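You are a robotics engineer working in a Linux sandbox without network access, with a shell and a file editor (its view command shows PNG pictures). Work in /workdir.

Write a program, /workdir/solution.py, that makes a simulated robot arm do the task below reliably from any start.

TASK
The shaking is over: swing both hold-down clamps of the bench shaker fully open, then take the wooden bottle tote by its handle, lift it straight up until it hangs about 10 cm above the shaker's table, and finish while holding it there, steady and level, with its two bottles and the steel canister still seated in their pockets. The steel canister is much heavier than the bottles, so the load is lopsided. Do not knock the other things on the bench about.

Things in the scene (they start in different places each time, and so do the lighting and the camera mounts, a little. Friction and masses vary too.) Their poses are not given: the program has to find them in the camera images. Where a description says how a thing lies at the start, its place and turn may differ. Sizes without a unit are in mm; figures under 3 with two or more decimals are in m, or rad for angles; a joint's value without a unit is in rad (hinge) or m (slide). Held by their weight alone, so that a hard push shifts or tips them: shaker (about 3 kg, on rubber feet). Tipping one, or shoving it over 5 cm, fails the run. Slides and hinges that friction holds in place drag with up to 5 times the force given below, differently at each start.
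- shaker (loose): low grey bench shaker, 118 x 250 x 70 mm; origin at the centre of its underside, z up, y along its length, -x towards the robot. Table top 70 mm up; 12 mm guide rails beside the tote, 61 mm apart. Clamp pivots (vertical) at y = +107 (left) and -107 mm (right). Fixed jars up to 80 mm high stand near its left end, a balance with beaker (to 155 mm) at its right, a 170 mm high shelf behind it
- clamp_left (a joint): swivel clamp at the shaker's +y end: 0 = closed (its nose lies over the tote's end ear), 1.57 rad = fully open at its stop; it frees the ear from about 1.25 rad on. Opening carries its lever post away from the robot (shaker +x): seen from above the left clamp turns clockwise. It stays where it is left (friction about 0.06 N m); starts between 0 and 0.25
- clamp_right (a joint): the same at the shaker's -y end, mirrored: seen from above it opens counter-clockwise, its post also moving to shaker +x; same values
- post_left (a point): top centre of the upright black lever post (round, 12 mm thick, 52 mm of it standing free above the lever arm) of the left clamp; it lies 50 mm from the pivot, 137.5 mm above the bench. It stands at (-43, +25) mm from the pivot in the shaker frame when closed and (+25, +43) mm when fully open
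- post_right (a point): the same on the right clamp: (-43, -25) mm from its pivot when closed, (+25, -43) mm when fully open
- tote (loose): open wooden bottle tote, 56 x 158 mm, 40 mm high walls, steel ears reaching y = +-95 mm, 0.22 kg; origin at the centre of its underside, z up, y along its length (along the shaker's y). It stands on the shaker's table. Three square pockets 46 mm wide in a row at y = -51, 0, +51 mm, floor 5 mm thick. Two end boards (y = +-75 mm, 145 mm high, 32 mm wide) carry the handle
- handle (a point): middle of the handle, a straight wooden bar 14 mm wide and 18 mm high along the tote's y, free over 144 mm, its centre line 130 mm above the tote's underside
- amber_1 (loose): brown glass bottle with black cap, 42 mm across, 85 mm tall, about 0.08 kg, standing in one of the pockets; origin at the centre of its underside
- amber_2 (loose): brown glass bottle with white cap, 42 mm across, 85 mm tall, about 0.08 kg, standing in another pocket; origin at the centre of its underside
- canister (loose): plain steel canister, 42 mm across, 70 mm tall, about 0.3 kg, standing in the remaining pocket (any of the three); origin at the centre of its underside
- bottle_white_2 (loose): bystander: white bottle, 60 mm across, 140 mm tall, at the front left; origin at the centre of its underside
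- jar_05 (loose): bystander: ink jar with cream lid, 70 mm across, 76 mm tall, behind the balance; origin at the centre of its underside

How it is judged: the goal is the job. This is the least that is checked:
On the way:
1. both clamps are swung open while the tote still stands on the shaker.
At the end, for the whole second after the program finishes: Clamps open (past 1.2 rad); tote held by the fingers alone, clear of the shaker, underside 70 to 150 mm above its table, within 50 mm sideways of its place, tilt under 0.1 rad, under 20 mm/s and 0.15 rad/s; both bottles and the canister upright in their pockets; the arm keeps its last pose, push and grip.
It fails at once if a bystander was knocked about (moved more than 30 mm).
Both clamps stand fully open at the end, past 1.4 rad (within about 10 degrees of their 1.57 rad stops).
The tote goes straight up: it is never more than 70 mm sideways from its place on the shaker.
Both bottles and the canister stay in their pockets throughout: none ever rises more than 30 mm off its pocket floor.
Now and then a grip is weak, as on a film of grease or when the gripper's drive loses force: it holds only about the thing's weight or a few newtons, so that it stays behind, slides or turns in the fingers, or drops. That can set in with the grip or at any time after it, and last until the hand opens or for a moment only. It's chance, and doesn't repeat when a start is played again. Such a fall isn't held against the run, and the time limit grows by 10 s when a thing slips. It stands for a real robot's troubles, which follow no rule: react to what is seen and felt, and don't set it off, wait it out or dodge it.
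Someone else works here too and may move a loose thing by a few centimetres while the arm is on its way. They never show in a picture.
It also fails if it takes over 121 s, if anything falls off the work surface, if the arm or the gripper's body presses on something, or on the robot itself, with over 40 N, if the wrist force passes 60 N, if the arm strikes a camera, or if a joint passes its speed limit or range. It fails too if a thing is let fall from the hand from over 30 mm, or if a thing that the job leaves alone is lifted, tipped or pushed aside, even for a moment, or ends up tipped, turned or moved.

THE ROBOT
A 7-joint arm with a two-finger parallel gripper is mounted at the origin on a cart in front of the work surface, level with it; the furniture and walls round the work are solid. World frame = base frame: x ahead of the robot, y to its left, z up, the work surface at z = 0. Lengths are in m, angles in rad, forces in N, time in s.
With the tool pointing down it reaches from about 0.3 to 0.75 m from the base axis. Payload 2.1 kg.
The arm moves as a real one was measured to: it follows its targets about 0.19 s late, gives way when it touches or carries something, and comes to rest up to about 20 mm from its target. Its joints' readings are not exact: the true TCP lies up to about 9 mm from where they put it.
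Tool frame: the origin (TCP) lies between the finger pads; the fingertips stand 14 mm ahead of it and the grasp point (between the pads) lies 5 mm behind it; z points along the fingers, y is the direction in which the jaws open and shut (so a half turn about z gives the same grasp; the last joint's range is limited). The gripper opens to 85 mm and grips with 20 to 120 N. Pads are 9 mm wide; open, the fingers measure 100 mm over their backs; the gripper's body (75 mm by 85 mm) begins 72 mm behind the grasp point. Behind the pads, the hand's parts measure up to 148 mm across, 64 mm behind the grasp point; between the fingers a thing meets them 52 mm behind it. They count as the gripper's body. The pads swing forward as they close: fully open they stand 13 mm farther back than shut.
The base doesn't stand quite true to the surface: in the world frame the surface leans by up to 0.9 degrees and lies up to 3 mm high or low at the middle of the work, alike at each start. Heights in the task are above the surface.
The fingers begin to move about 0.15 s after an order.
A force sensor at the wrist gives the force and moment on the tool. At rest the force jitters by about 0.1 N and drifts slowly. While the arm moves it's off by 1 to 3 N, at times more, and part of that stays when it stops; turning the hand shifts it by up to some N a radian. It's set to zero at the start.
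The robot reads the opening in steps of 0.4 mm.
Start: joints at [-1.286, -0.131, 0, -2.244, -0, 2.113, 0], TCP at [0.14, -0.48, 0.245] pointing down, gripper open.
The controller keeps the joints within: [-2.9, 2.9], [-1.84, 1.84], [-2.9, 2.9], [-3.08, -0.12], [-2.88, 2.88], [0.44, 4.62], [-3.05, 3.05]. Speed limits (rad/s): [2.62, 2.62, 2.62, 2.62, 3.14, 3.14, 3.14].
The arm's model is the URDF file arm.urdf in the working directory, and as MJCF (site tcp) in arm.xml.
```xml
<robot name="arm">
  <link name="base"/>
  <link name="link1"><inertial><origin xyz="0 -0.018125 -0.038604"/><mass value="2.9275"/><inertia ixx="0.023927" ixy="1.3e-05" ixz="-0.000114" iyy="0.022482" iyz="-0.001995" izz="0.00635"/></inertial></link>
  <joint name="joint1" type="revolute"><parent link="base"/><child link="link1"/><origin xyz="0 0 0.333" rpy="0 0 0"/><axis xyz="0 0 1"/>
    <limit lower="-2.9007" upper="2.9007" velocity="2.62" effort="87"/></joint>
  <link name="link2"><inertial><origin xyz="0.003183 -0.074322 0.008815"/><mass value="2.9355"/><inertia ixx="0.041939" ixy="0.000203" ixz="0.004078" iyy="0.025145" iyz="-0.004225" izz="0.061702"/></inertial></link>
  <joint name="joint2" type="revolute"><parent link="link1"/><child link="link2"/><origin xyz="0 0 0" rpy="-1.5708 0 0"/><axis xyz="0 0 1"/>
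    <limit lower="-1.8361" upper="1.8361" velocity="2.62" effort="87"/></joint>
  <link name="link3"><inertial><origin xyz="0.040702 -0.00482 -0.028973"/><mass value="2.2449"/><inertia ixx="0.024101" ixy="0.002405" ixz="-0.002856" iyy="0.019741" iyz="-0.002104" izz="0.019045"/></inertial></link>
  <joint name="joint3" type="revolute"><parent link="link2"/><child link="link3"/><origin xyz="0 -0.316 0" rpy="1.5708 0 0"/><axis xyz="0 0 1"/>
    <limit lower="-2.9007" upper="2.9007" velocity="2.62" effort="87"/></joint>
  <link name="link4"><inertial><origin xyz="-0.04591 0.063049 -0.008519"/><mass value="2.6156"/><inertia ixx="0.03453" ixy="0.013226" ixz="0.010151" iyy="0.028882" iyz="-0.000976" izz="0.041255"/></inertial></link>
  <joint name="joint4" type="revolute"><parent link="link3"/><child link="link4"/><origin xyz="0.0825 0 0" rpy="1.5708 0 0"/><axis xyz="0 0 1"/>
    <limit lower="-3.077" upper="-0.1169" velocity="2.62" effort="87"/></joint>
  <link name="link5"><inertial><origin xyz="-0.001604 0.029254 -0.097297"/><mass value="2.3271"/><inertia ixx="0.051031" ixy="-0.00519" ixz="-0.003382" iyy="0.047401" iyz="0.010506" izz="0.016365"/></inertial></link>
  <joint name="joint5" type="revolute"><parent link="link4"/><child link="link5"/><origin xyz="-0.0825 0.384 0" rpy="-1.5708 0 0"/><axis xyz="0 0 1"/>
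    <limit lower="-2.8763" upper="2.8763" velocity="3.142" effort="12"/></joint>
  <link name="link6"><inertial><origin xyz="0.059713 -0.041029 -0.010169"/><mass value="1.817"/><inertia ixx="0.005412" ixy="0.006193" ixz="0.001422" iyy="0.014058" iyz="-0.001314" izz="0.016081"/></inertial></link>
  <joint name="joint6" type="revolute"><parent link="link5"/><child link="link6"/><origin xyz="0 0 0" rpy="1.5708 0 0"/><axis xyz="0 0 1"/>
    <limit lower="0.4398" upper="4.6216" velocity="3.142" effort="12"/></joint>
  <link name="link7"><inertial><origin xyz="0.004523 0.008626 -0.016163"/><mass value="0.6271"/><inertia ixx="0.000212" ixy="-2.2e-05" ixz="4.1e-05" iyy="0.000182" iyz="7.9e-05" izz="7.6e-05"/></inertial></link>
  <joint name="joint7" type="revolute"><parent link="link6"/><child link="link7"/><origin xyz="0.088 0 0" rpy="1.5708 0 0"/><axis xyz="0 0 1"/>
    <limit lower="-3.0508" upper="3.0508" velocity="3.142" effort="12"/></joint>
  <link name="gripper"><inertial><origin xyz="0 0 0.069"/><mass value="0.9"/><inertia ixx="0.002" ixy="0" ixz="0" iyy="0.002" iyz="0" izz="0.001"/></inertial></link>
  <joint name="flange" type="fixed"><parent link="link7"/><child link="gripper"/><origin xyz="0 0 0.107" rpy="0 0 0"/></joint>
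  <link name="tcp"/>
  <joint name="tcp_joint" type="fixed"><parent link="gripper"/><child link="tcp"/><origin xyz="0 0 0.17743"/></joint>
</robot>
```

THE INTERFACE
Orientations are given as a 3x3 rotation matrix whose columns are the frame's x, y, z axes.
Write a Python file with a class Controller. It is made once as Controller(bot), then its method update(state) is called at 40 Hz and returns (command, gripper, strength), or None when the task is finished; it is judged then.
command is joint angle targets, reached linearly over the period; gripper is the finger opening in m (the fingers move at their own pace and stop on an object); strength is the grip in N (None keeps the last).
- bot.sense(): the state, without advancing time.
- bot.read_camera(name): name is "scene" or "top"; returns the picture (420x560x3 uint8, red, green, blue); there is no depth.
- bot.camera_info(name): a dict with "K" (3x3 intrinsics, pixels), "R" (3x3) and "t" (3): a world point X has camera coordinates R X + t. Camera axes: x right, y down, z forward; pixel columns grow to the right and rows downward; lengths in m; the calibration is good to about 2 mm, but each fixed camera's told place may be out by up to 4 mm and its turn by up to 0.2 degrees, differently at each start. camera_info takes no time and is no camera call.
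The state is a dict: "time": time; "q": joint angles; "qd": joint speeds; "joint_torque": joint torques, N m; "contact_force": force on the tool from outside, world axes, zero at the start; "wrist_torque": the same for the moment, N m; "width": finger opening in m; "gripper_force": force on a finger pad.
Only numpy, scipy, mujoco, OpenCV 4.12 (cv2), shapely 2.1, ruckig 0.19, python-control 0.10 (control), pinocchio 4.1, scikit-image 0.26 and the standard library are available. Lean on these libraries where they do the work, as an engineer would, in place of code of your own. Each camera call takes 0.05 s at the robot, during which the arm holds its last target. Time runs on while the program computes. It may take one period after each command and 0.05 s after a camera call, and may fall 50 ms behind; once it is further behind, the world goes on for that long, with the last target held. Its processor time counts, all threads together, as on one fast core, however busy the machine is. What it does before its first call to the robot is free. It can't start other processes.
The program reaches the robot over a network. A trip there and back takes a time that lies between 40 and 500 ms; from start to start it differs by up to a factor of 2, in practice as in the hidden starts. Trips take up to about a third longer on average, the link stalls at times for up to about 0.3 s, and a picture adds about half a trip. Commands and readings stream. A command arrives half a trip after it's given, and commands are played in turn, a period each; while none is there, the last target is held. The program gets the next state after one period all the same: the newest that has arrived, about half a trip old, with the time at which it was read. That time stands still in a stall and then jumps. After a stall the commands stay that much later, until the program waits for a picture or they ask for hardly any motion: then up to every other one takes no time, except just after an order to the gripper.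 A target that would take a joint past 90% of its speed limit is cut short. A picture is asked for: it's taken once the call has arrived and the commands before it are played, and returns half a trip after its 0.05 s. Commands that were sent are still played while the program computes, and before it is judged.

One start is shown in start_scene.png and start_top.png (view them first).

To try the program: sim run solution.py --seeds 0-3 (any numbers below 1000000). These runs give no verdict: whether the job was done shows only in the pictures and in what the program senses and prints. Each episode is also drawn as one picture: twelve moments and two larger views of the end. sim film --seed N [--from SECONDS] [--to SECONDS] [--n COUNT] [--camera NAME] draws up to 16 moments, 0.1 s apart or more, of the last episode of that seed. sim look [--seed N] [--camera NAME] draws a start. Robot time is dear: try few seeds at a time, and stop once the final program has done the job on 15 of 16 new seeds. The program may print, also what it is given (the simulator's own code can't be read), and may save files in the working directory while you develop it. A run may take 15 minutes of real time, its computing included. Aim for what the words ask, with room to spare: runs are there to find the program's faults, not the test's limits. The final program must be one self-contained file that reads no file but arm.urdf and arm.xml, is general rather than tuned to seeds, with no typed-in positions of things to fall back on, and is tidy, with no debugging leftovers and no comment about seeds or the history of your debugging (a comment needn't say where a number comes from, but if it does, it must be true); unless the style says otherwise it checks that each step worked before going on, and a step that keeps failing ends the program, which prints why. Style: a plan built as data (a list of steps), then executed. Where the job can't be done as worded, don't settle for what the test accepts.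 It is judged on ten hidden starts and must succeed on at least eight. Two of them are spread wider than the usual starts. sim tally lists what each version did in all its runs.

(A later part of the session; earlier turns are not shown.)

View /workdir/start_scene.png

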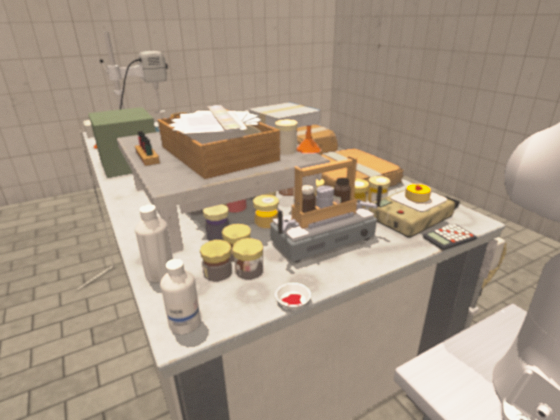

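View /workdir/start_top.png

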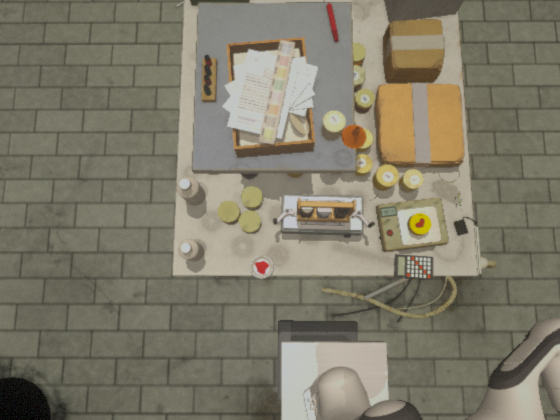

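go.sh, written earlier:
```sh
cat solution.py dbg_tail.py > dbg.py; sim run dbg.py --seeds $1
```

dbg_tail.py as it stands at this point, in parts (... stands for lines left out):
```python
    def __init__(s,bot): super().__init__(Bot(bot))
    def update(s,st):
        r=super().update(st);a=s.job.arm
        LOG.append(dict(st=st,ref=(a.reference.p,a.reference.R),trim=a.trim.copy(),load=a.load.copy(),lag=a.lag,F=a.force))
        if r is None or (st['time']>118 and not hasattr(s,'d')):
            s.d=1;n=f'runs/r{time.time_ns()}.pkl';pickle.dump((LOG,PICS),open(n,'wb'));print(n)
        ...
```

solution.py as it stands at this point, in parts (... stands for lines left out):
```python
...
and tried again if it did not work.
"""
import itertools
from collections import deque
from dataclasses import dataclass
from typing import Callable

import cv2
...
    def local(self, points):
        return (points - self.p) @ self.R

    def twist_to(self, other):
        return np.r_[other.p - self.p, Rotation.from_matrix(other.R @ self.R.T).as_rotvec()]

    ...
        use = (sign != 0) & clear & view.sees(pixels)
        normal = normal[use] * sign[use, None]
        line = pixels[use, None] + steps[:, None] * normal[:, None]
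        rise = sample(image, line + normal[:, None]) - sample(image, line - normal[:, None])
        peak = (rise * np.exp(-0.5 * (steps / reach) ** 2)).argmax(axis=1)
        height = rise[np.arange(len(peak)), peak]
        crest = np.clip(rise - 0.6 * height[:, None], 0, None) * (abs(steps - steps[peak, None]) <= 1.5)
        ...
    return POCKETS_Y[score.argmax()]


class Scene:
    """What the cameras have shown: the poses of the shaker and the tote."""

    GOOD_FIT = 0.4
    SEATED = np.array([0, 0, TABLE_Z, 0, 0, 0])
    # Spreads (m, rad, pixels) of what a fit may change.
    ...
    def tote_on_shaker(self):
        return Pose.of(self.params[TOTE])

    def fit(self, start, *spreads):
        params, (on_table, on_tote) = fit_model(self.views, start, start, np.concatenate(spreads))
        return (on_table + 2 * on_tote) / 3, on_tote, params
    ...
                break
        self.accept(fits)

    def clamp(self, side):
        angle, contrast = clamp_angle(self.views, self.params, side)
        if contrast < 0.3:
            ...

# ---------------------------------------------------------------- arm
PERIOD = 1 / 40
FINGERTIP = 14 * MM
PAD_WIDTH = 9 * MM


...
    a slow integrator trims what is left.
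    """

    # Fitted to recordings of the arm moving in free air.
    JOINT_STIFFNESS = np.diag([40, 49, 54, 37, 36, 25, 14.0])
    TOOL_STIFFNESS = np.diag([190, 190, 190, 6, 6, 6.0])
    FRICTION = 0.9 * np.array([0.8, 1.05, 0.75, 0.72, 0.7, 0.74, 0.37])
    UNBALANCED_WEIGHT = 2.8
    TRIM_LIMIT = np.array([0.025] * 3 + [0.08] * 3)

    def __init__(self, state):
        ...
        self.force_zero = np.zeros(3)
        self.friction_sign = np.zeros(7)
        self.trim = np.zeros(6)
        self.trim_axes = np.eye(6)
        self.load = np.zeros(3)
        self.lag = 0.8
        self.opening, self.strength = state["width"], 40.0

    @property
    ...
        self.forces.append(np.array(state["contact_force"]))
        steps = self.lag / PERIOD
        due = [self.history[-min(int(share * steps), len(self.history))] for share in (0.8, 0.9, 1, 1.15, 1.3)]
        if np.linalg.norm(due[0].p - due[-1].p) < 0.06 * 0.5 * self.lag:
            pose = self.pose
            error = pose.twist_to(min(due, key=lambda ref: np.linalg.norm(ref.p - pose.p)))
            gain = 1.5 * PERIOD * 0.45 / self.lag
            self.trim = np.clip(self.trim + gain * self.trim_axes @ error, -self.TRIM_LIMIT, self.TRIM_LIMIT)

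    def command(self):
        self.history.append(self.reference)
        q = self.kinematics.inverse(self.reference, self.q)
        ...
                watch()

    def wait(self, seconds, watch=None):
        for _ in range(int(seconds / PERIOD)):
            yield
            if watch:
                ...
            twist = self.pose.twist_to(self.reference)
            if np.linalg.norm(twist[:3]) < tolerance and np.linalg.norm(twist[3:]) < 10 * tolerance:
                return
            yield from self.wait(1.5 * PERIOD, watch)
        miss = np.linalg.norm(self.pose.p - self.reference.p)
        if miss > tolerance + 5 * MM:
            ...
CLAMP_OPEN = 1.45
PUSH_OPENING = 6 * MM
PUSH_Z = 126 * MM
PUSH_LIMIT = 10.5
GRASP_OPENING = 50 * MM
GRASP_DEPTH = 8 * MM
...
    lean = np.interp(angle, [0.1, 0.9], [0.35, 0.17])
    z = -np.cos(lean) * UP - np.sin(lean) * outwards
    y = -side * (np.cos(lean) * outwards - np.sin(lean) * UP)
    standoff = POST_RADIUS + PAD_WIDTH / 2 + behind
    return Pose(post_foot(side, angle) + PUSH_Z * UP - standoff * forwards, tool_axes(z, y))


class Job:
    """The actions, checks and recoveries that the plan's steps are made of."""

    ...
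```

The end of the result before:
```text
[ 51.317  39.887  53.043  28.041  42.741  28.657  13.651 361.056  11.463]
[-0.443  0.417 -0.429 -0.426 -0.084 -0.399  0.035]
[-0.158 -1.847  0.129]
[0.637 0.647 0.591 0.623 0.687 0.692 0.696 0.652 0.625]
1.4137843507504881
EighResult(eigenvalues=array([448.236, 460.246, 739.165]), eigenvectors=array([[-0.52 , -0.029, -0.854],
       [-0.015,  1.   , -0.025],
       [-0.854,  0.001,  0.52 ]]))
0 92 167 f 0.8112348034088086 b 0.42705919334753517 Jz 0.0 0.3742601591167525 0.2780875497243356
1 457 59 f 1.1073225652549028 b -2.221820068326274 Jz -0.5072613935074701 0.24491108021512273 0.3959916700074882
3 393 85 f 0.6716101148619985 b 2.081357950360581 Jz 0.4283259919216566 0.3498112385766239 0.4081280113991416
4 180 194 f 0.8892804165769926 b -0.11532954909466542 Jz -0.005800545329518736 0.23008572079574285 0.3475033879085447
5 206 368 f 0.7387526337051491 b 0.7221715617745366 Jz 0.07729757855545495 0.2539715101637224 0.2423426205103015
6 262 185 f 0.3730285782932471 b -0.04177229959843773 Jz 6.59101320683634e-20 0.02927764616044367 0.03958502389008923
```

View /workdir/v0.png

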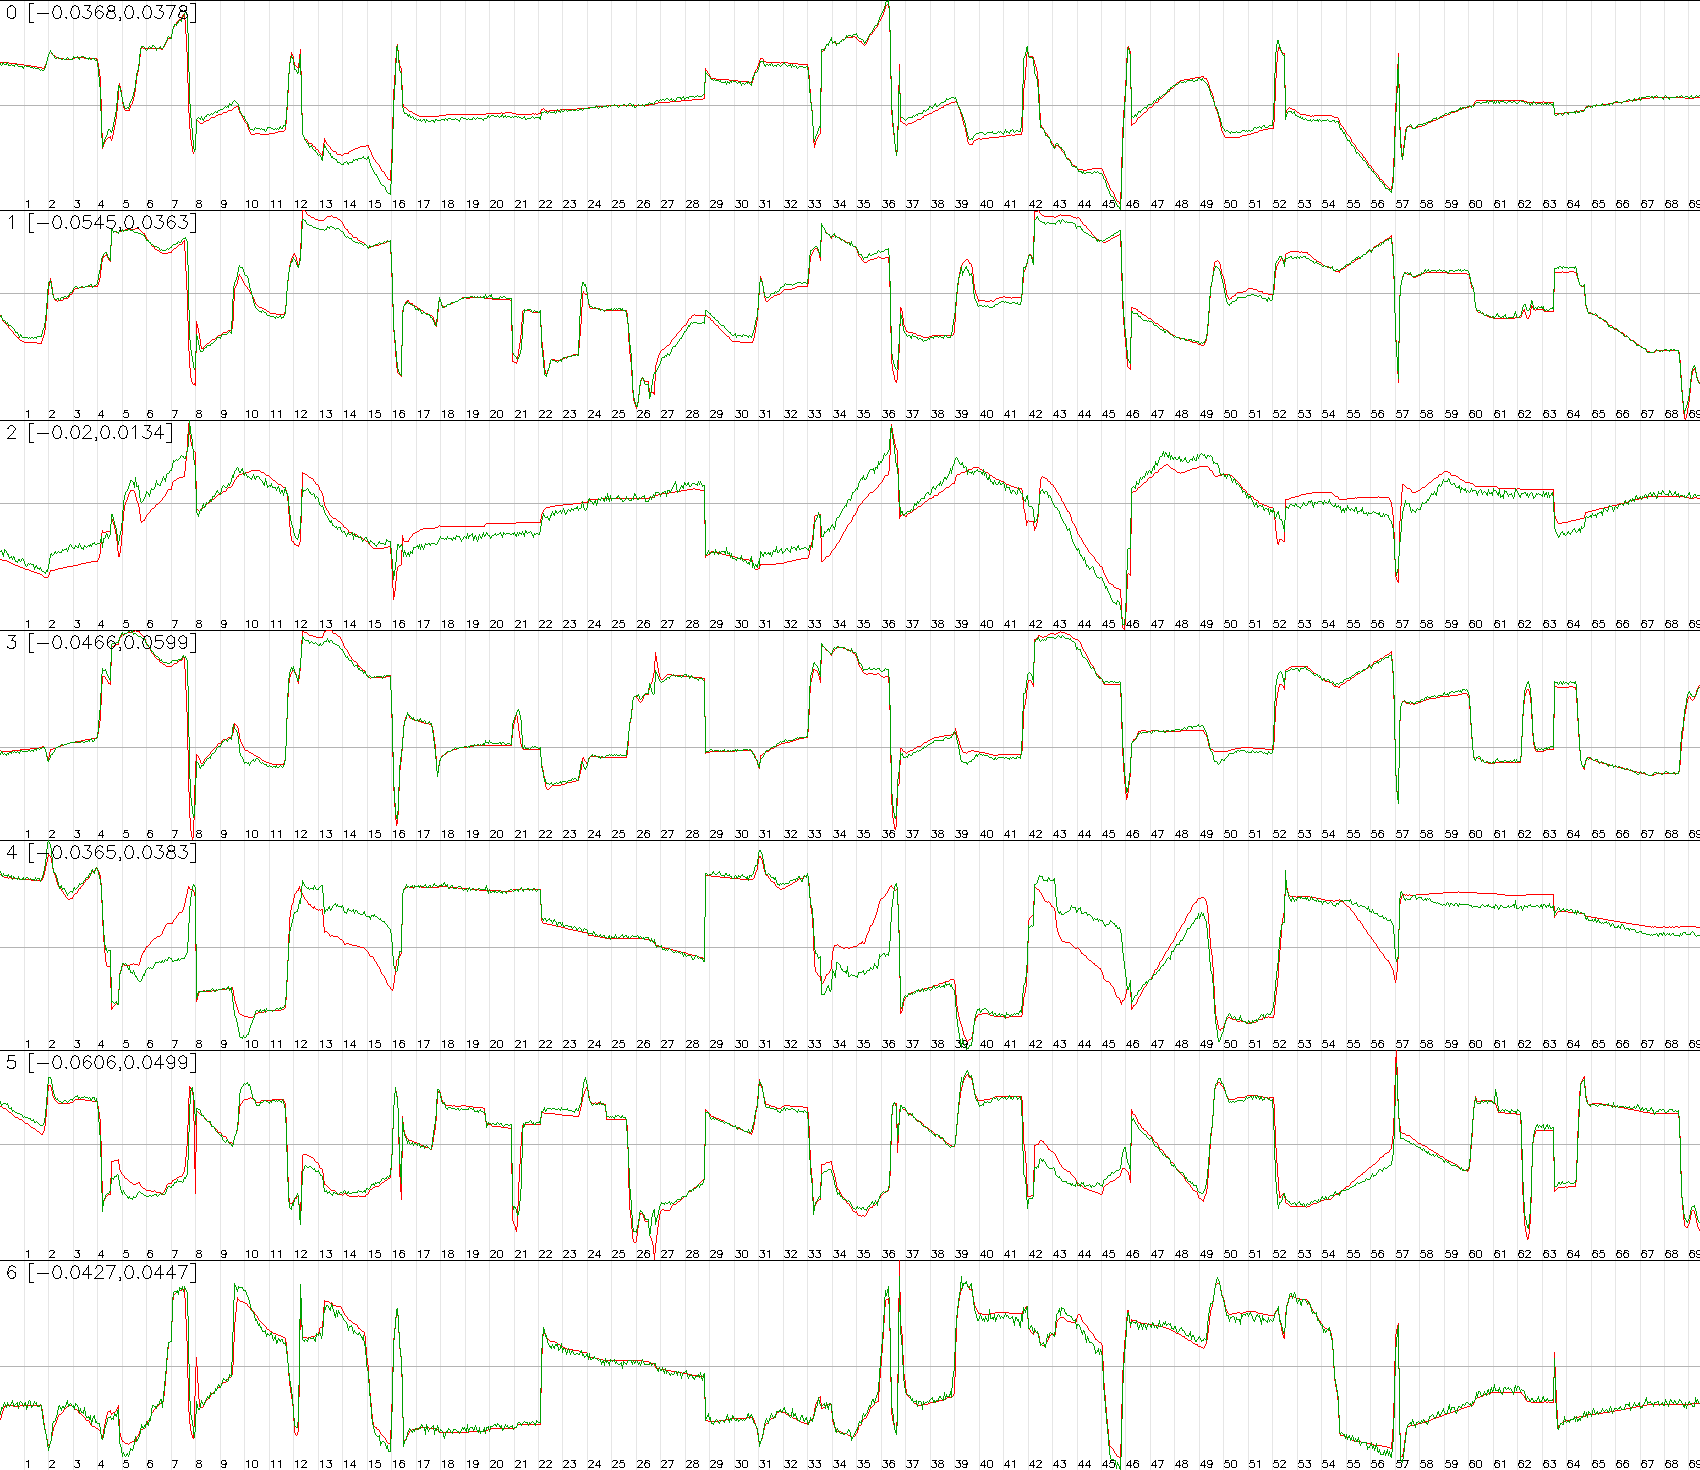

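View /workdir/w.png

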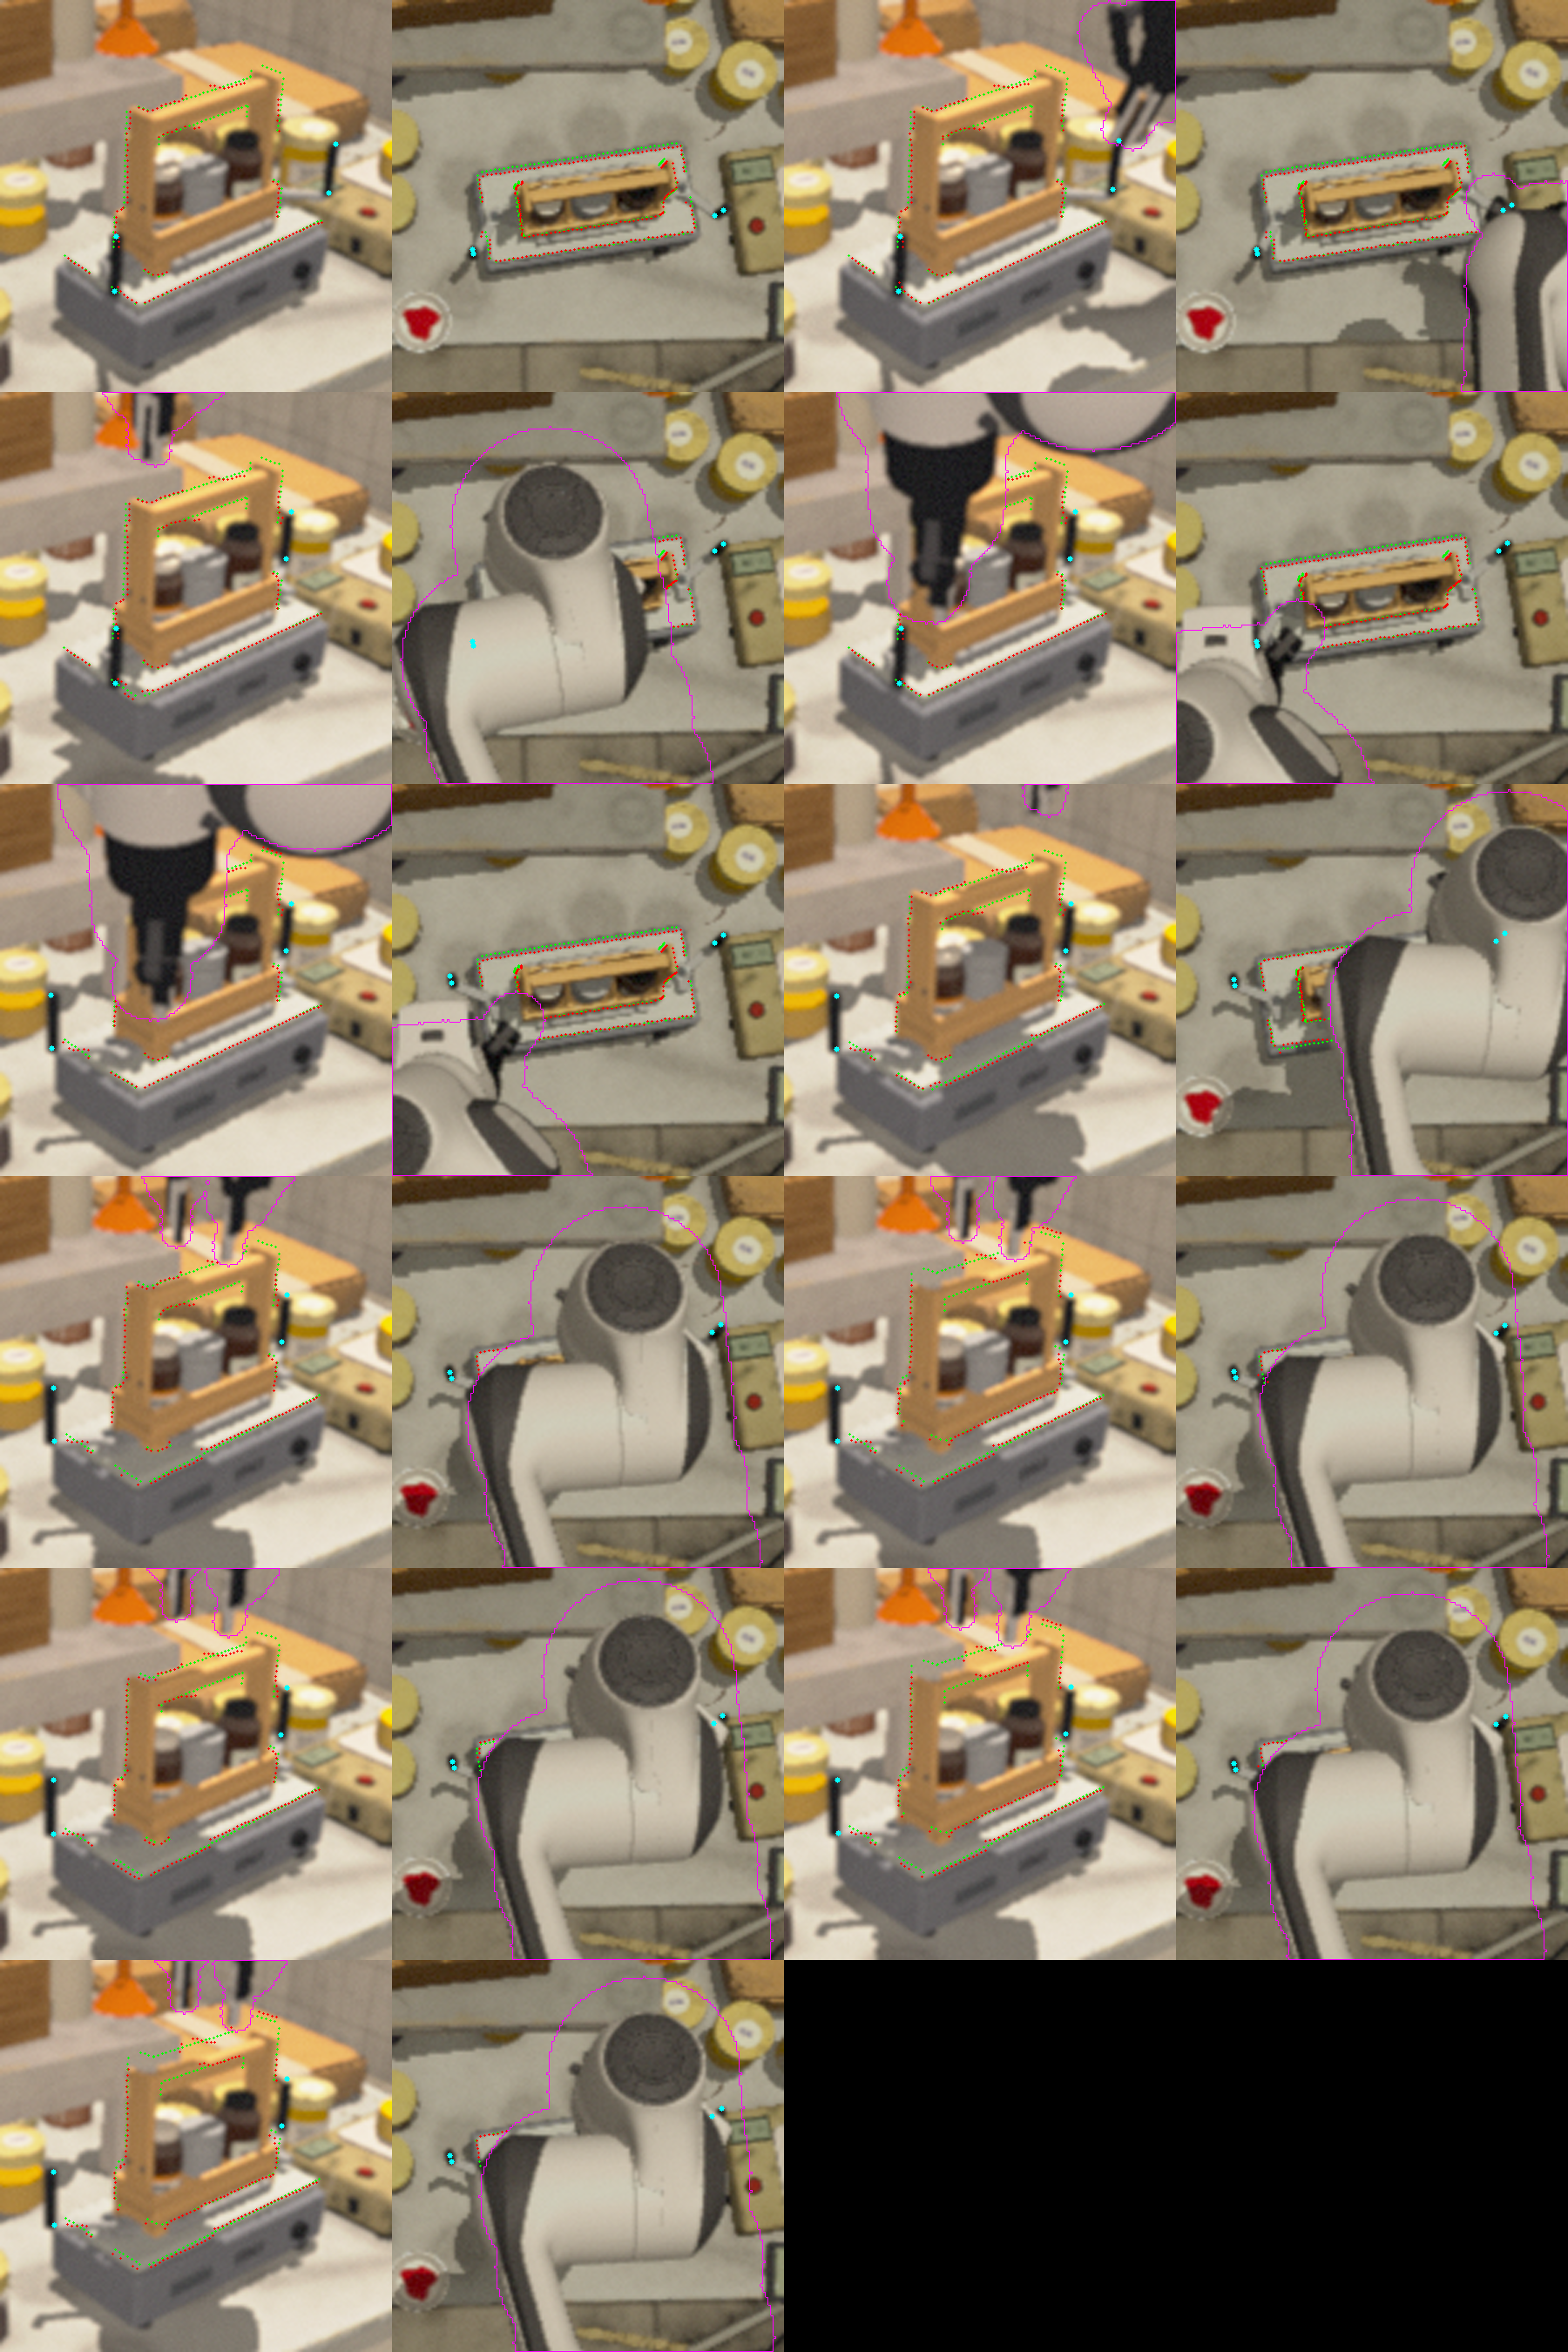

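```bash
cd /workdir; python - <<'E'
s=open('solution.py').read()
def rep(a,b,new):
    global s
    i=s.index(a);j=s.index(b,i);s=s[:i]+new+s[j:]
def sub(a,b):
    global s
    assert s.count(a)==1,a
    s=s.replace(a,b)
sub('''        rise = sample(image, line + normal[:, None]) - sample(image, line - normal[:, None])
''','''        inner, outer = line + normal[:, None], line - normal[:, None]
        rise = sample(image, inner) - sample(image, outer)
        if body == 1:  # a shadow's edge on the wood changes redness but not warmth
            rise *= np.clip((sample(view.warmth, inner) - sample(view.warmth, outer)) / 0.15, 0, 1)
''')
rep('    def fit(self, start','    def clamp(self','''    def fit(self, start, *spreads, handicap=0.0):
        """A fit from one guess. An unlikely guess gets a handicap, and so must fit clearly better."""
        params, (on_table, on_tote) = fit_model(self.views, start, start, np.concatenate(spreads))
        return Fit(on_tote + 0.5 * on_table - handicap, on_tote, params)

    def accept(self, fits):
        best = max(fits, key=lambda fit: fit.score)
        if best.on_tote < self.GOOD_FIT:
            raise StepFailed(f"only {best.on_tote:.0%} of the tote's outline was found")
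        self.params = best.params

    def find(self):
        """First sight: nothing is known, and each camera's small pointing error is fitted too."""
        start = np.zeros(16)
        start[PLANAR], start[TOTE] = search_tote(self.views), self.SEATED
        self.accept([self.fit(start, self.SHAKER_UNKNOWN, self.TOTE_CLAMPED, self.CAMERAS_UNKNOWN)])

    def follow(self, tote_is_free):
        """The tote stands on the shaker; either may have been moved since the last look."""
        stayed = self.params.copy()
        stayed[TOTE] = self.SEATED
        moved = stayed.copy()
        moved[PLANAR] = search_tote(self.views)
        fits = [self.fit(stayed, self.SHAKER_STILL, self.TOTE_CLAMPED, self.CAMERAS_KNOWN)]
        ends = np.array([post_foot(side, CLAMP_STOP) for side in (LEFT, RIGHT)])
        for start in (stayed, moved):
            fit = self.fit(start, self.SHAKER_SLID, self.TOTE_CLAMPED, self.CAMERAS_KNOWN, handicap=0.1)
            # The arm's shadow alone can shift a fit by a few millimetres.
            if np.linalg.norm(poses_of(fit.params)[0](ends) - self.shaker(ends), axis=1).max() > 6 * MM:
                fits.append(fit)
        if tote_is_free:
            x, y, _ = self.shaker.local(np.r_[moved[:2], 0])
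            for roll in (0, 0.2, -0.2):
                askew = stayed.copy()
                askew[TOTE] += [x - 0.07 * roll, y, 0.028 * abs(roll), 0, roll, moved[5] - stayed[5]]
                fits.append(self.fit(askew, self.SHAKER_STILL, self.TOTE_ASKEW, self.CAMERAS_KNOWN, handicap=0.15))
        self.accept(fits)

    def follow_hanging(self, expected, grip_y):
        """The tote hangs in the fingers, where it can only have slid down or turned."""
        fits = []
        pivot = HANDLE + [0, grip_y, 0]
        for slide, turn in itertools.product((0, 0.015), (0, 0.12, -0.12)):
            turned = Rotation.from_euler("x", turn).as_matrix()
            guess = expected @ Pose(pivot - turned @ pivot - slide * UP, turned)
            start = self.params.copy()
            start[TOTE] = np.r_[self.shaker.local(guess.p),
                                Rotation.from_matrix(self.shaker.R.T @ guess.R).as_euler("xyz")]
            fits.append(self.fit(start, self.SHAKER_STILL, self.TOTE_HANGING, self.CAMERAS_KNOWN,
                                 handicap=0.08 if slide or turn else 0.0))
        self.accept(fits)

''')
sub('class Scene:','''class Fit(NamedTuple):
    score: float
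    on_tote: float
    params: np.ndarray


class Scene:''')
sub('import Callable','import Callable, NamedTuple')
sub('GOOD_FIT = 0.4','GOOD_FIT = 0.3')
rep('    # Fitted to rec','    TRIM_LIMIT','''    # Fitted to recordings of the arm's motion and joint torques.
    JOINT_STIFFNESS = np.diag([51, 40, 53, 28, 43, 29, 14.0])
    TOOL_STIFFNESS = np.diag([360, 360, 360, 11.5, 11.5, 11.5])
    FRICTION = np.array([0.8, 1.1, 0.75, 0.7, 0.85, 0.74, 0.37])
    UNBALANCED_WEIGHT = 4.5
''')
sub("        self.trim_axes = np.eye(6)\n        self.load","        self.trimming = True\n        self.load")
sub("if np.linalg.norm(due[0].p - due[-1].p) < 0.06 * 0.5 * self.lag:","if self.trimming and np.linalg.norm(due[0].p - due[-1].p) < 0.03 * self.lag:")
sub("gain = 1.5 * PERIOD * 0.45 / self.lag","gain = 0.7 * PERIOD / self.lag")
sub("gain * self.trim_axes @ error","gain * error")
rep('class Job:','class Controller','''def gripping_pose(tote, y):
    """Tool pose with the jaws across the handle of a tote, y from its middle."""
    return tote @ Pose(HANDLE + [0, y, -GRASP_DEPTH], tool_axes(-UP, np.array([-1.0, 0, 0])))


class Job:
    """The actions, checks and recoveries that the plan's steps are made of."""

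    def __init__(self, bot):
        self.bot = bot
        self.arm = Arm(bot.sense())
        self.scene = Scene()
        self.angles = {}
        self.grip_y = 0.0
        self.grasp = None
        self.tote_in_hand = None

    def take_pictures(self):
        yield from self.arm.wait(0.3)
        images, times = {}, []
        for name in ("scene", "top"):
            images[name] = self.bot.read_camera(name)
            state = self.bot.sense()
            times.append(state["time"])
        self.arm.resume(state, pause=times[1] - times[0])
        balls = self.arm.kinematics.balls(state["q"], state["width"])
        self.scene.views = [View(image, self.bot.camera_info(name), balls) for name, image in images.items()]

    def look(self, tote_is_free=False):
        yield from self.take_pictures()
        self.scene.follow(tote_is_free)

    def rise(self):
        if self.arm.reference.p[2] < TRAVEL_Z - MM:
            yield from self.arm.move(self.arm.reference.at_height(TRAVEL_Z), 0.12)

    def travel(self, goal):
        """To the goal by way of a height at which the fingers clear the tote."""
        arm = self.arm
        if np.linalg.norm((goal.p - arm.reference.p)[:2]) > 10 * MM:
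            yield from self.rise()
            yield from arm.move(goal.at_height(TRAVEL_Z), 0.18, arm.watch_contact)
        if np.linalg.norm(arm.reference.twist_to(goal)) > MM:
            yield from arm.move(goal, 0.09, arm.watch_contact)

    def descend_on(self, target, height, tolerance, tote_is_free=False):
        """Come down on target() from above, once a look from there shows that it has not moved."""
        arm = self.arm
        for _ in range(4):
            aimed = target()
            yield from self.travel(aimed.raised(height))
            yield from self.look(tote_is_free)
            shift = np.linalg.norm(target().p - aimed.p)
            if shift < 8 * MM:
                break
            print(f"the target has moved by {shift / MM:.0f} mm")
        else:
            raise StepFailed("the target keeps moving")
        yield from arm.wait(0.3)
        arm.zero_force()
        gently = partial(arm.watch_contact, 5.0)
        yield from arm.move(target(), 0.035, gently)
        yield from arm.settle(tolerance, gently)
        arm.zero_force()

    def survey(self):
        yield from self.take_pictures()
        self.scene.find()
        self.angles = {side: self.scene.clamp(side) for side in (LEFT, RIGHT)}
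        canister_y = canister_pocket(self.scene.views, self.scene.params)
        self.grip_y = canister_y * (CANISTER_MASS - BOTTLE_MASS) / FULL_MASS

    def open_clamp(self, side):
        arm, scene = self.arm, self.scene
        arm.opening = PUSH_OPENING
        start = float(np.clip(self.angles[side], 0, CLAMP_STOP))
        yield from self.descend_on(lambda: scene.shaker @ pushing_pose(side, start, behind=15 * MM), 55 * MM, 3 * MM)
        arm.trimming = False
        yield from arm.move(scene.shaker @ pushing_pose(side, start), 0.02)
        yield from self.swing(side, start)
        clear = Pose(arm.pose(np.array([-12 * MM, 0, 0])), arm.reference.R)
        yield from arm.move(clear, 0.05, load=np.zeros(3))
        arm.trimming = True

    def swing(self, side, angle):
        """Push the post round its arc until the force rises above the hinge's drag: that is the stop."""
        arm, shaker = self.arm, self.scene.shaker
        pivot = np.array([0, side * PIVOT_Y, 0])
        closed, square = lever_direction(side, 0), lever_direction(side, np.pi / 2)
        drag, pushed_for = 0.0, 0.0
        while angle < CLAMP_STOP + 0.55 and np.linalg.norm(arm.force) < PUSH_LIMIT:
            post = shaker.local(arm.pose(np.array([STANDOFF, 0, 0]))) - pivot
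            reached = np.arctan2(post @ square, post @ closed)
            push = -arm.force @ shaker.R @ lever_direction(side, reached + np.pi / 2)
            if reached < CLAMP_STOP - 0.3:
                drag += (max(push, 0) - drag) * PERIOD / 0.5
                pushed_for += PERIOD * (push > 0.6)
            elif push > (drag + 1.8 if pushed_for > 1.0 else MOST_DRAG + 0.8):
                return
            angle += PERIOD * np.interp(angle, [CLAMP_STOP - 0.3, CLAMP_STOP - 0.05], [0.36, 0.1])
            on_arc = min(angle, CLAMP_STOP + 0.1)
            tangent = shaker.R @ lever_direction(side, on_arc + np.pi / 2)
            pose = shaker @ pushing_pose(side, on_arc)
            arm.reference = Pose(pose.p + LEVER * (angle - on_arc) * tangent, pose.R)
            arm.load = 0.9 * drag * tangent
            yield

    def check_clamp(self, side):
        """Look with the hand out of the way, over the tote's other end."""
        aside = Pose(np.array([0, -side * 0.06, 0]), tool_axes(-UP, np.array([0, -1.0, 0])))
        yield from self.travel((self.scene.shaker @ aside).at_height(TRAVEL_Z))
        yield from self.look()
        self.angles[side] = self.scene.clamp(side)
        print(f"clamp seen at {self.angles[side]:.2f} rad")
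        if self.angles[side] < CLAMP_OPEN:
            raise StepFailed("the clamp is not fully open")

    def grip_handle(self):
        """Grip the handle above the load's centre of mass."""
        arm, scene = self.arm, self.scene
        arm.opening = GRASP_OPENING
        yield from self.descend_on(lambda: gripping_pose(scene.tote, self.grip_y), 60 * MM, 2 * MM, tote_is_free=True)
        arm.trimming = False
        arm.opening, arm.strength = 0.0, GRIP
        self.tote_in_hand = arm.pose.inverse() @ scene.tote
        yield from arm.wait(arm.lag + 0.5)
        self.grasp = arm.pose

    def watch_grip(self):
        state = self.arm.state
        if not 10 * MM < state["width"] < 22 * MM:
            raise StepFailed(f"the handle is not between the pads, which are {state['width'] / MM:.0f} mm apart")
        if state["gripper_force"] < 0.25 * GRIP:
            raise StepFailed(f"the grip is weak, {state['gripper_force']:.0f} N")

    def check_grip(self):
        yield from self.arm.wait(0.1, self.watch_grip)

    def watch_load(self):
        self.watch_grip()
        self.arm.watch_contact(WEIGHT + 8)
        if self.arm.pose.p[2] > self.grasp.p[2] + 15 * MM and -self.arm.force[2] < 0.5 * WEIGHT:
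            raise StepFailed("the tote's weight is not on the hand")

    def lift_tote(self):
        """Take the weight, clear the rails, and go on to hang level above the tote's place."""
        arm = self.arm
        top = gripping_pose(self.scene.shaker.raised(TABLE_Z + LIFT), self.grip_y)
        yield from arm.move(arm.reference.raised(20 * MM), 0.02, self.watch_load, load=WEIGHT * UP)
        arm.trimming = True
        yield from arm.move(top, 0.04, self.watch_load)
        yield from arm.settle(5 * MM, self.watch_load)
        arm.trimming = False

    def check_hanging(self):
        yield from self.take_pictures()
        expected = self.arm.pose @ self.tote_in_hand
        self.scene.follow_hanging(expected, self.grip_y)
        tote, on_shaker = self.scene.tote, self.scene.tote_on_shaker
        height, aside = on_shaker.p[2] - TABLE_Z, np.linalg.norm(on_shaker.p[:2])
        slid = expected(HANDLE)[2] - tote(HANDLE)[2]
        print(f"tote seen {height / MM:.0f} mm up, {aside / MM:.0f} mm aside, tilted {tote.tilt():.3f} rad, "
              f"slid {slid / MM:.0f} mm; it weighs {-self.arm.force[2]:.1f} N")
        if abs(height - LIFT) > 20 * MM or aside > 40 * MM or tote.tilt() > 0.07 or slid > 8 * MM:
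            raise StepFailed("the tote does not hang as it should")
        yield from self.arm.wait(0.4, self.watch_load)

    def put_back(self):
        """Lower the tote for as long as it is still in the hand, let go, and rise."""
        arm = self.arm
        if self.grasp is not None and arm.reference.p[2] > self.grasp.p[2] + 3 * MM:
            arm.trimming = True
            near = self.grasp.at_height(min(arm.reference.p[2], self.grasp.p[2] + 16 * MM))
            for _ in itertools.chain(arm.move(near, 0.07), arm.wait(0.3),
                                     arm.move(self.grasp, 0.015, load=np.zeros(3)), arm.wait(0.3)):
                if arm.state["width"] < 10 * MM:
                    break
                yield
        arm.trimming = False
        arm.opening, arm.strength, self.grasp = GRASP_OPENING, LIGHT_GRIP, None
        yield from arm.move(arm.reference, 0.1, load=np.zeros(3))
        yield from self.rise()
        arm.trimming = True


@dataclass
class Step:
    name: str
    action: Callable
    check: Callable = None
    arguments: tuple = ()
    recovery: Callable = None
    steps_back: int = 0  # how many earlier steps must be done again after a failure
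    tries: int = 3


PLAN = [
    Step("find the shaker and the tote", Job.survey),
    Step("open the right clamp", Job.open_clamp, Job.check_clamp, (RIGHT,), recovery=Job.rise),
    Step("open the left clamp", Job.open_clamp, Job.check_clamp, (LEFT,), recovery=Job.rise),
    Step("grip the handle", Job.grip_handle, Job.check_grip, recovery=Job.put_back, tries=4),
    Step("lift the tote", Job.lift_tote, Job.check_hanging, recovery=Job.put_back, steps_back=1, tries=4),
]


def execute(plan, job):
    index, failures = 0, Counter()
    while index < len(plan):
        step = plan[index]
        try:
            yield from step.action(job, *step.arguments)
            if step.check:
                yield from step.check(job, *step.arguments)
        except StepFailed as failure:
            print(f"{job.arm.state['time']:.1f} s: failed to {step.name}: {failure}")
            if step.recovery:
                yield from step.recovery(job)
            failures[index] += 1
            if failures[index] == step.tries:
                print(f"giving up: could not {step.name} in {step.tries} tries: {failure}")
                return
            index -= step.steps_back
        else:
            print(f"{job.arm.state['time']:.1f} s: done: {step.name}")
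            index += 1


''')
sub('from collections import deque','from collections import Counter, deque')
sub('from typing','from functools import partial\nfrom typing')
sub('''    def command(self):''','''    def resume(self, state, pause):
        """After pictures: all commands have been played, and a picture's duration tells the link's lag."""
        self.lag += 0.5 * (np.clip(pause + 0.1, 0.35, 1.1) - self.lag)
        self.history.extend([self.reference] * len(self.history))
        self.state = state

    def command(self):''')
sub('''    def twist_to''','''    def inverse(self):
        return Pose(-self.p @ self.R, self.R.T)

    def twist_to''')
sub("    standoff = POST_RADIUS + PAD_WIDTH / 2 + behind\n","")
sub("- standoff * forwards","- (STANDOFF + behind) * forwards")
sub("PUSH_LIMIT = 10.5","STANDOFF = POST_RADIUS + PAD_WIDTH / 2\nMOST_DRAG = 6.0\nPUSH_LIMIT = 10.0")
sub("FINGERTIP = 14 * MM\n","LIGHT_GRIP = 40.0\n")
sub('state["width"], 40.0','state["width"], LIGHT_GRIP')
sub("int(seconds / PERIOD)","round(seconds / PERIOD)")
sub("self.wait(1.5 * PERIOD, watch)","self.wait(PERIOD, watch)")
open('solution.py','w').write(s)
E
python - <<'E'
s=open('/workdir/dbg_tail.py').read()
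s=s.replace("F=a.force))","F=a.force,cmd=None if r is None else r[0]))")
s+='''
_sw=Job.swing
def _swing(s,side,angle):
    mx=0
    for _ in _sw(s,side,angle):
        mx=max(mx,np.linalg.norm(s.arm.force));yield
    a=s.arm;S=s.scene.shaker
    d=S.local(a.pose(np.array([STANDOFF,0,0])))-post_foot(side,1.57)
    t,r=lever_direction(side,1.57+np.pi/2),lever_direction(side,1.57);F=-a.force@S.R
    print(f'   swing end: tang {d@t*1e3:.1f} rad {d@r*1e3:.1f} z {d[2]*1e3-126:.1f} mm; F t {F@t:.1f} r {F@r:.1f} z {F[2]:.1f} max {mx:.1f} drag {np.linalg.norm(a.load)/.9:.1f}')
Job.swing=_swing
'''
open('/workdir/dbg_tail.py','w').write(s)
E
sh go.sh 1-3
```

```text
seed 1: ran (69.14 s, 1.55 s of it while the program computed)
  peaks (forces smoothed over 0.04 s; joint_speed as a share of its limit): {'wrist_N': 10.57, 'joint_speed': 0.4}
  printed:
       fit [(1.0, 0.65)] [503, 29, 129, -1, -1, 70, 0, 0, 7] [[0.09, 2.58], [0.18, 2.85]]
    1.7 s: done: find the shaker and the tote
       fit [(1.0, 0.65)] [503, 29, 129, -1, -1, 70, 0, 0, 7] [[0.09, 2.53], [-0.15, 1.22]]
       swing end: tang -3.3 rad 3.9 z 3.6 mm; F t 6.3 r -1.7 z 0.2 max 6.4 drag 4.3
       fit [(0.81, 0.44)] [503, 29, 129, 0, -1, 70, 0, 0, 6] [[0.09, 1.47], [1.57, 1.91]]
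    clamp seen at 1.57 rad
    22.6 s: done: open the right clamp
       fit [(1.0, 0.65)] [503, 29, 129, -1, -1, 70, 0, 0, 6] [[0.09, 1.41], [1.57, 1.93]]
       swing end: tang 3.3 rad 3.8 z 3.9 mm; F t 8.2 r -3.0 z -0.6 max 8.8 drag 6.6
       fit [(0.78, 0.54), (0.73, 0.56), (0.73, 0.55)] [503, 29, 129, 0, -1, 70, 0, 0, 3] [[1.54, 2.69], [1.61, 1.04]]
    clamp seen at 1.54 rad
    42.8 s: done: open the left clamp
       fit [(0.65, 0.4), (0.75, 0.5), (0.78, 0.54), (0.62, 0.52), (0.54, 0.44), (0.64, 0.54)] [502, 28, 168, 0, 0, 70, 0, 0, 3] [[1.64, 2.65], [1.53, 0.96]]
    52.4 s: failed to grip the handle: the grip is weak, 14 N
       fit [(0.86, 0.52), (0.67, 0.48), (0.58, 0.4), (0.6, 0.41)] [502, 28, 168, 0, -1, 70, 0, 0, 5] [[1.63, 2.59], [1.53, 0.98]]
    60.8 s: done: grip the handle
       fit [(0.64, 0.36), (0.56, 0.37), (0.45, 0.25), (0.48, 0.29), (0.56, 0.37), (0.46, 0.27)] [502, 28, 168, -1, -3, 170, 13, -2, 4] [[1.63, 2.56], [1.52, 0.74]]
    tote seen 100 mm up, 3 mm aside, tilted 0.017 rad, slid 3 mm; it weighs 6.3 N
    67.3 s: done: lift the tote
    runs/r1799219056473069357.pkl
seed 2: ran (62.32 s, 1.48 s of it while the program computed)
  peaks (forces smoothed over 0.04 s; joint_speed as a share of its limit): {'wrist_N': 9.1, 'joint_speed': 0.39}
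  printed:
       fit [(1.12, 0.8)] [527, 51, -127, 3, 0, 70, 0, 0, 4] [[0.14, 3.0], [0.18, 2.88]]
    1.7 s: done: find the shaker and the tote
       fit [(1.13, 0.8)] [527, 51, -127, 3, 0, 70, 0, 0, 2] [[0.13, 2.99], [0.12, 1.49]]
       swing end: tang 0.7 rad 6.0 z 2.3 mm; F t 6.6 r -3.4 z 0.4 max 7.4 drag 4.8
       fit [(1.04, 0.62)] [527, 51, -127, 1, 0, 70, 0, 0, 1] [[0.15, 1.56], [1.59, 3.12]]
    clamp seen at 1.59 rad
    23.8 s: done: open the right clamp
       fit [(1.01, 0.71)] [527, 51, -127, 3, 0, 70, 0, 0, 2] [[0.15, 1.52], [1.6, 2.93]]
       swing end: tang 6.9 rad -0.3 z 4.6 mm; F t 5.4 r -0.8 z -0.5 max 5.4 drag 3.6
       fit [(1.06, 0.68)] [527, 51, -127, 2, 0, 70, 0, 0, -2] [[1.56, 3.09], [1.6, 1.22]]
    clamp seen at 1.56 rad
    44.6 s: done: open the left clamp
       fit [(0.99, 0.58), (0.9, 0.64), (0.67, 0.4), (0.82, 0.55)] [527, 51, -127, 1, 0, 70, 0, 0, -1] [[1.55, 3.2], [1.6, 1.33]]
    54.0 s: done: grip the handle
       fit [(0.89, 0.49), (0.82, 0.5), (0.84, 0.51), (0.87, 0.55), (0.84, 0.51), (0.6, 0.28)] [527, 51, -127, 0, 1, 169, 15, 4, 23] [[1.55, 3.12], [1.6, 1.35]]
    tote seen 99 mm up, 1 mm aside, tilted 0.021 rad, slid 3 mm; it weighs 7.0 N
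    60.5 s: done: lift the tote
    runs/r1799219053959724243.pkl
seed 3: ran (57.23 s, 1.35 s of it while the program computed)
  peaks (forces smoothed over 0.04 s; joint_speed as a share of its limit): {'wrist_N': 7.95, 'joint_speed': 0.39}
  printed:
       fit [(1.13, 0.77)] [504, 54, 23, 0, -1, 70, 0, 0, 7] [[0.24, 2.81], [0.0, 2.86]]
    1.4 s: done: find the shaker and the tote
       fit [(1.09, 0.75)] [504, 54, 23, 0, -1, 70, 0, 0, 4] [[0.24, 2.82], [0.07, 1.29]]
       swing end: tang -2.3 rad 2.0 z 1.5 mm; F t 6.0 r -1.3 z 0.7 max 6.1 drag 4.1
       fit [(0.84, 0.55)] [504, 54, 23, 0, 0, 70, 0, 0, 8] [[0.24, 1.6], [1.54, 2.38]]
    clamp seen at 1.54 rad
    22.3 s: done: open the right clamp
       fit [(1.09, 0.74)] [504, 54, 23, 0, -1, 70, 0, 0, 6] [[0.24, 1.93], [1.54, 2.38]]
       swing end: tang 3.5 rad -0.2 z 2.5 mm; F t 6.0 r -1.0 z -0.2 max 6.0 drag 4.2
       fit [(0.91, 0.69)] [504, 54, 23, 0, -1, 70, 0, 0, 3] [[1.54, 2.41], [1.55, 1.03]]
    clamp seen at 1.54 rad
    40.9 s: done: open the left clamp
       fit [(0.72, 0.55), (0.54, 0.44), (0.54, 0.44), (0.57, 0.55), (0.5, 0.48), (0.57, 0.55)] [504, 54, 23, 0, -1, 70, 0, 0, 4] [[1.54, 2.38], [1.54, 2.36]]
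    49.4 s: done: grip the handle
       fit [(0.69, 0.52), (0.6, 0.51), (0.62, 0.52), (0.38, 0.29), (0.33, 0.24), (0.37, 0.28)] [504, 54, 23, 0, -2, 171, -4, 2, 20] [[1.54, 2.4], [1.55, 1.08]]
    tote seen 101 mm up, 2 mm aside, tilted 0.006 rad, slid 1 mm; it weighs 7.2 N
    55.5 s: done: lift the tote
    runs/r1799219023569094334.pkl
seed 1 drawn, picture: /workdir/pics/film_19_1.png
seed 2 drawn, picture: /workdir/pics/film_19_2.png
seed 3 drawn, picture: /workdir/pics/film_19_3.png
3 run
```

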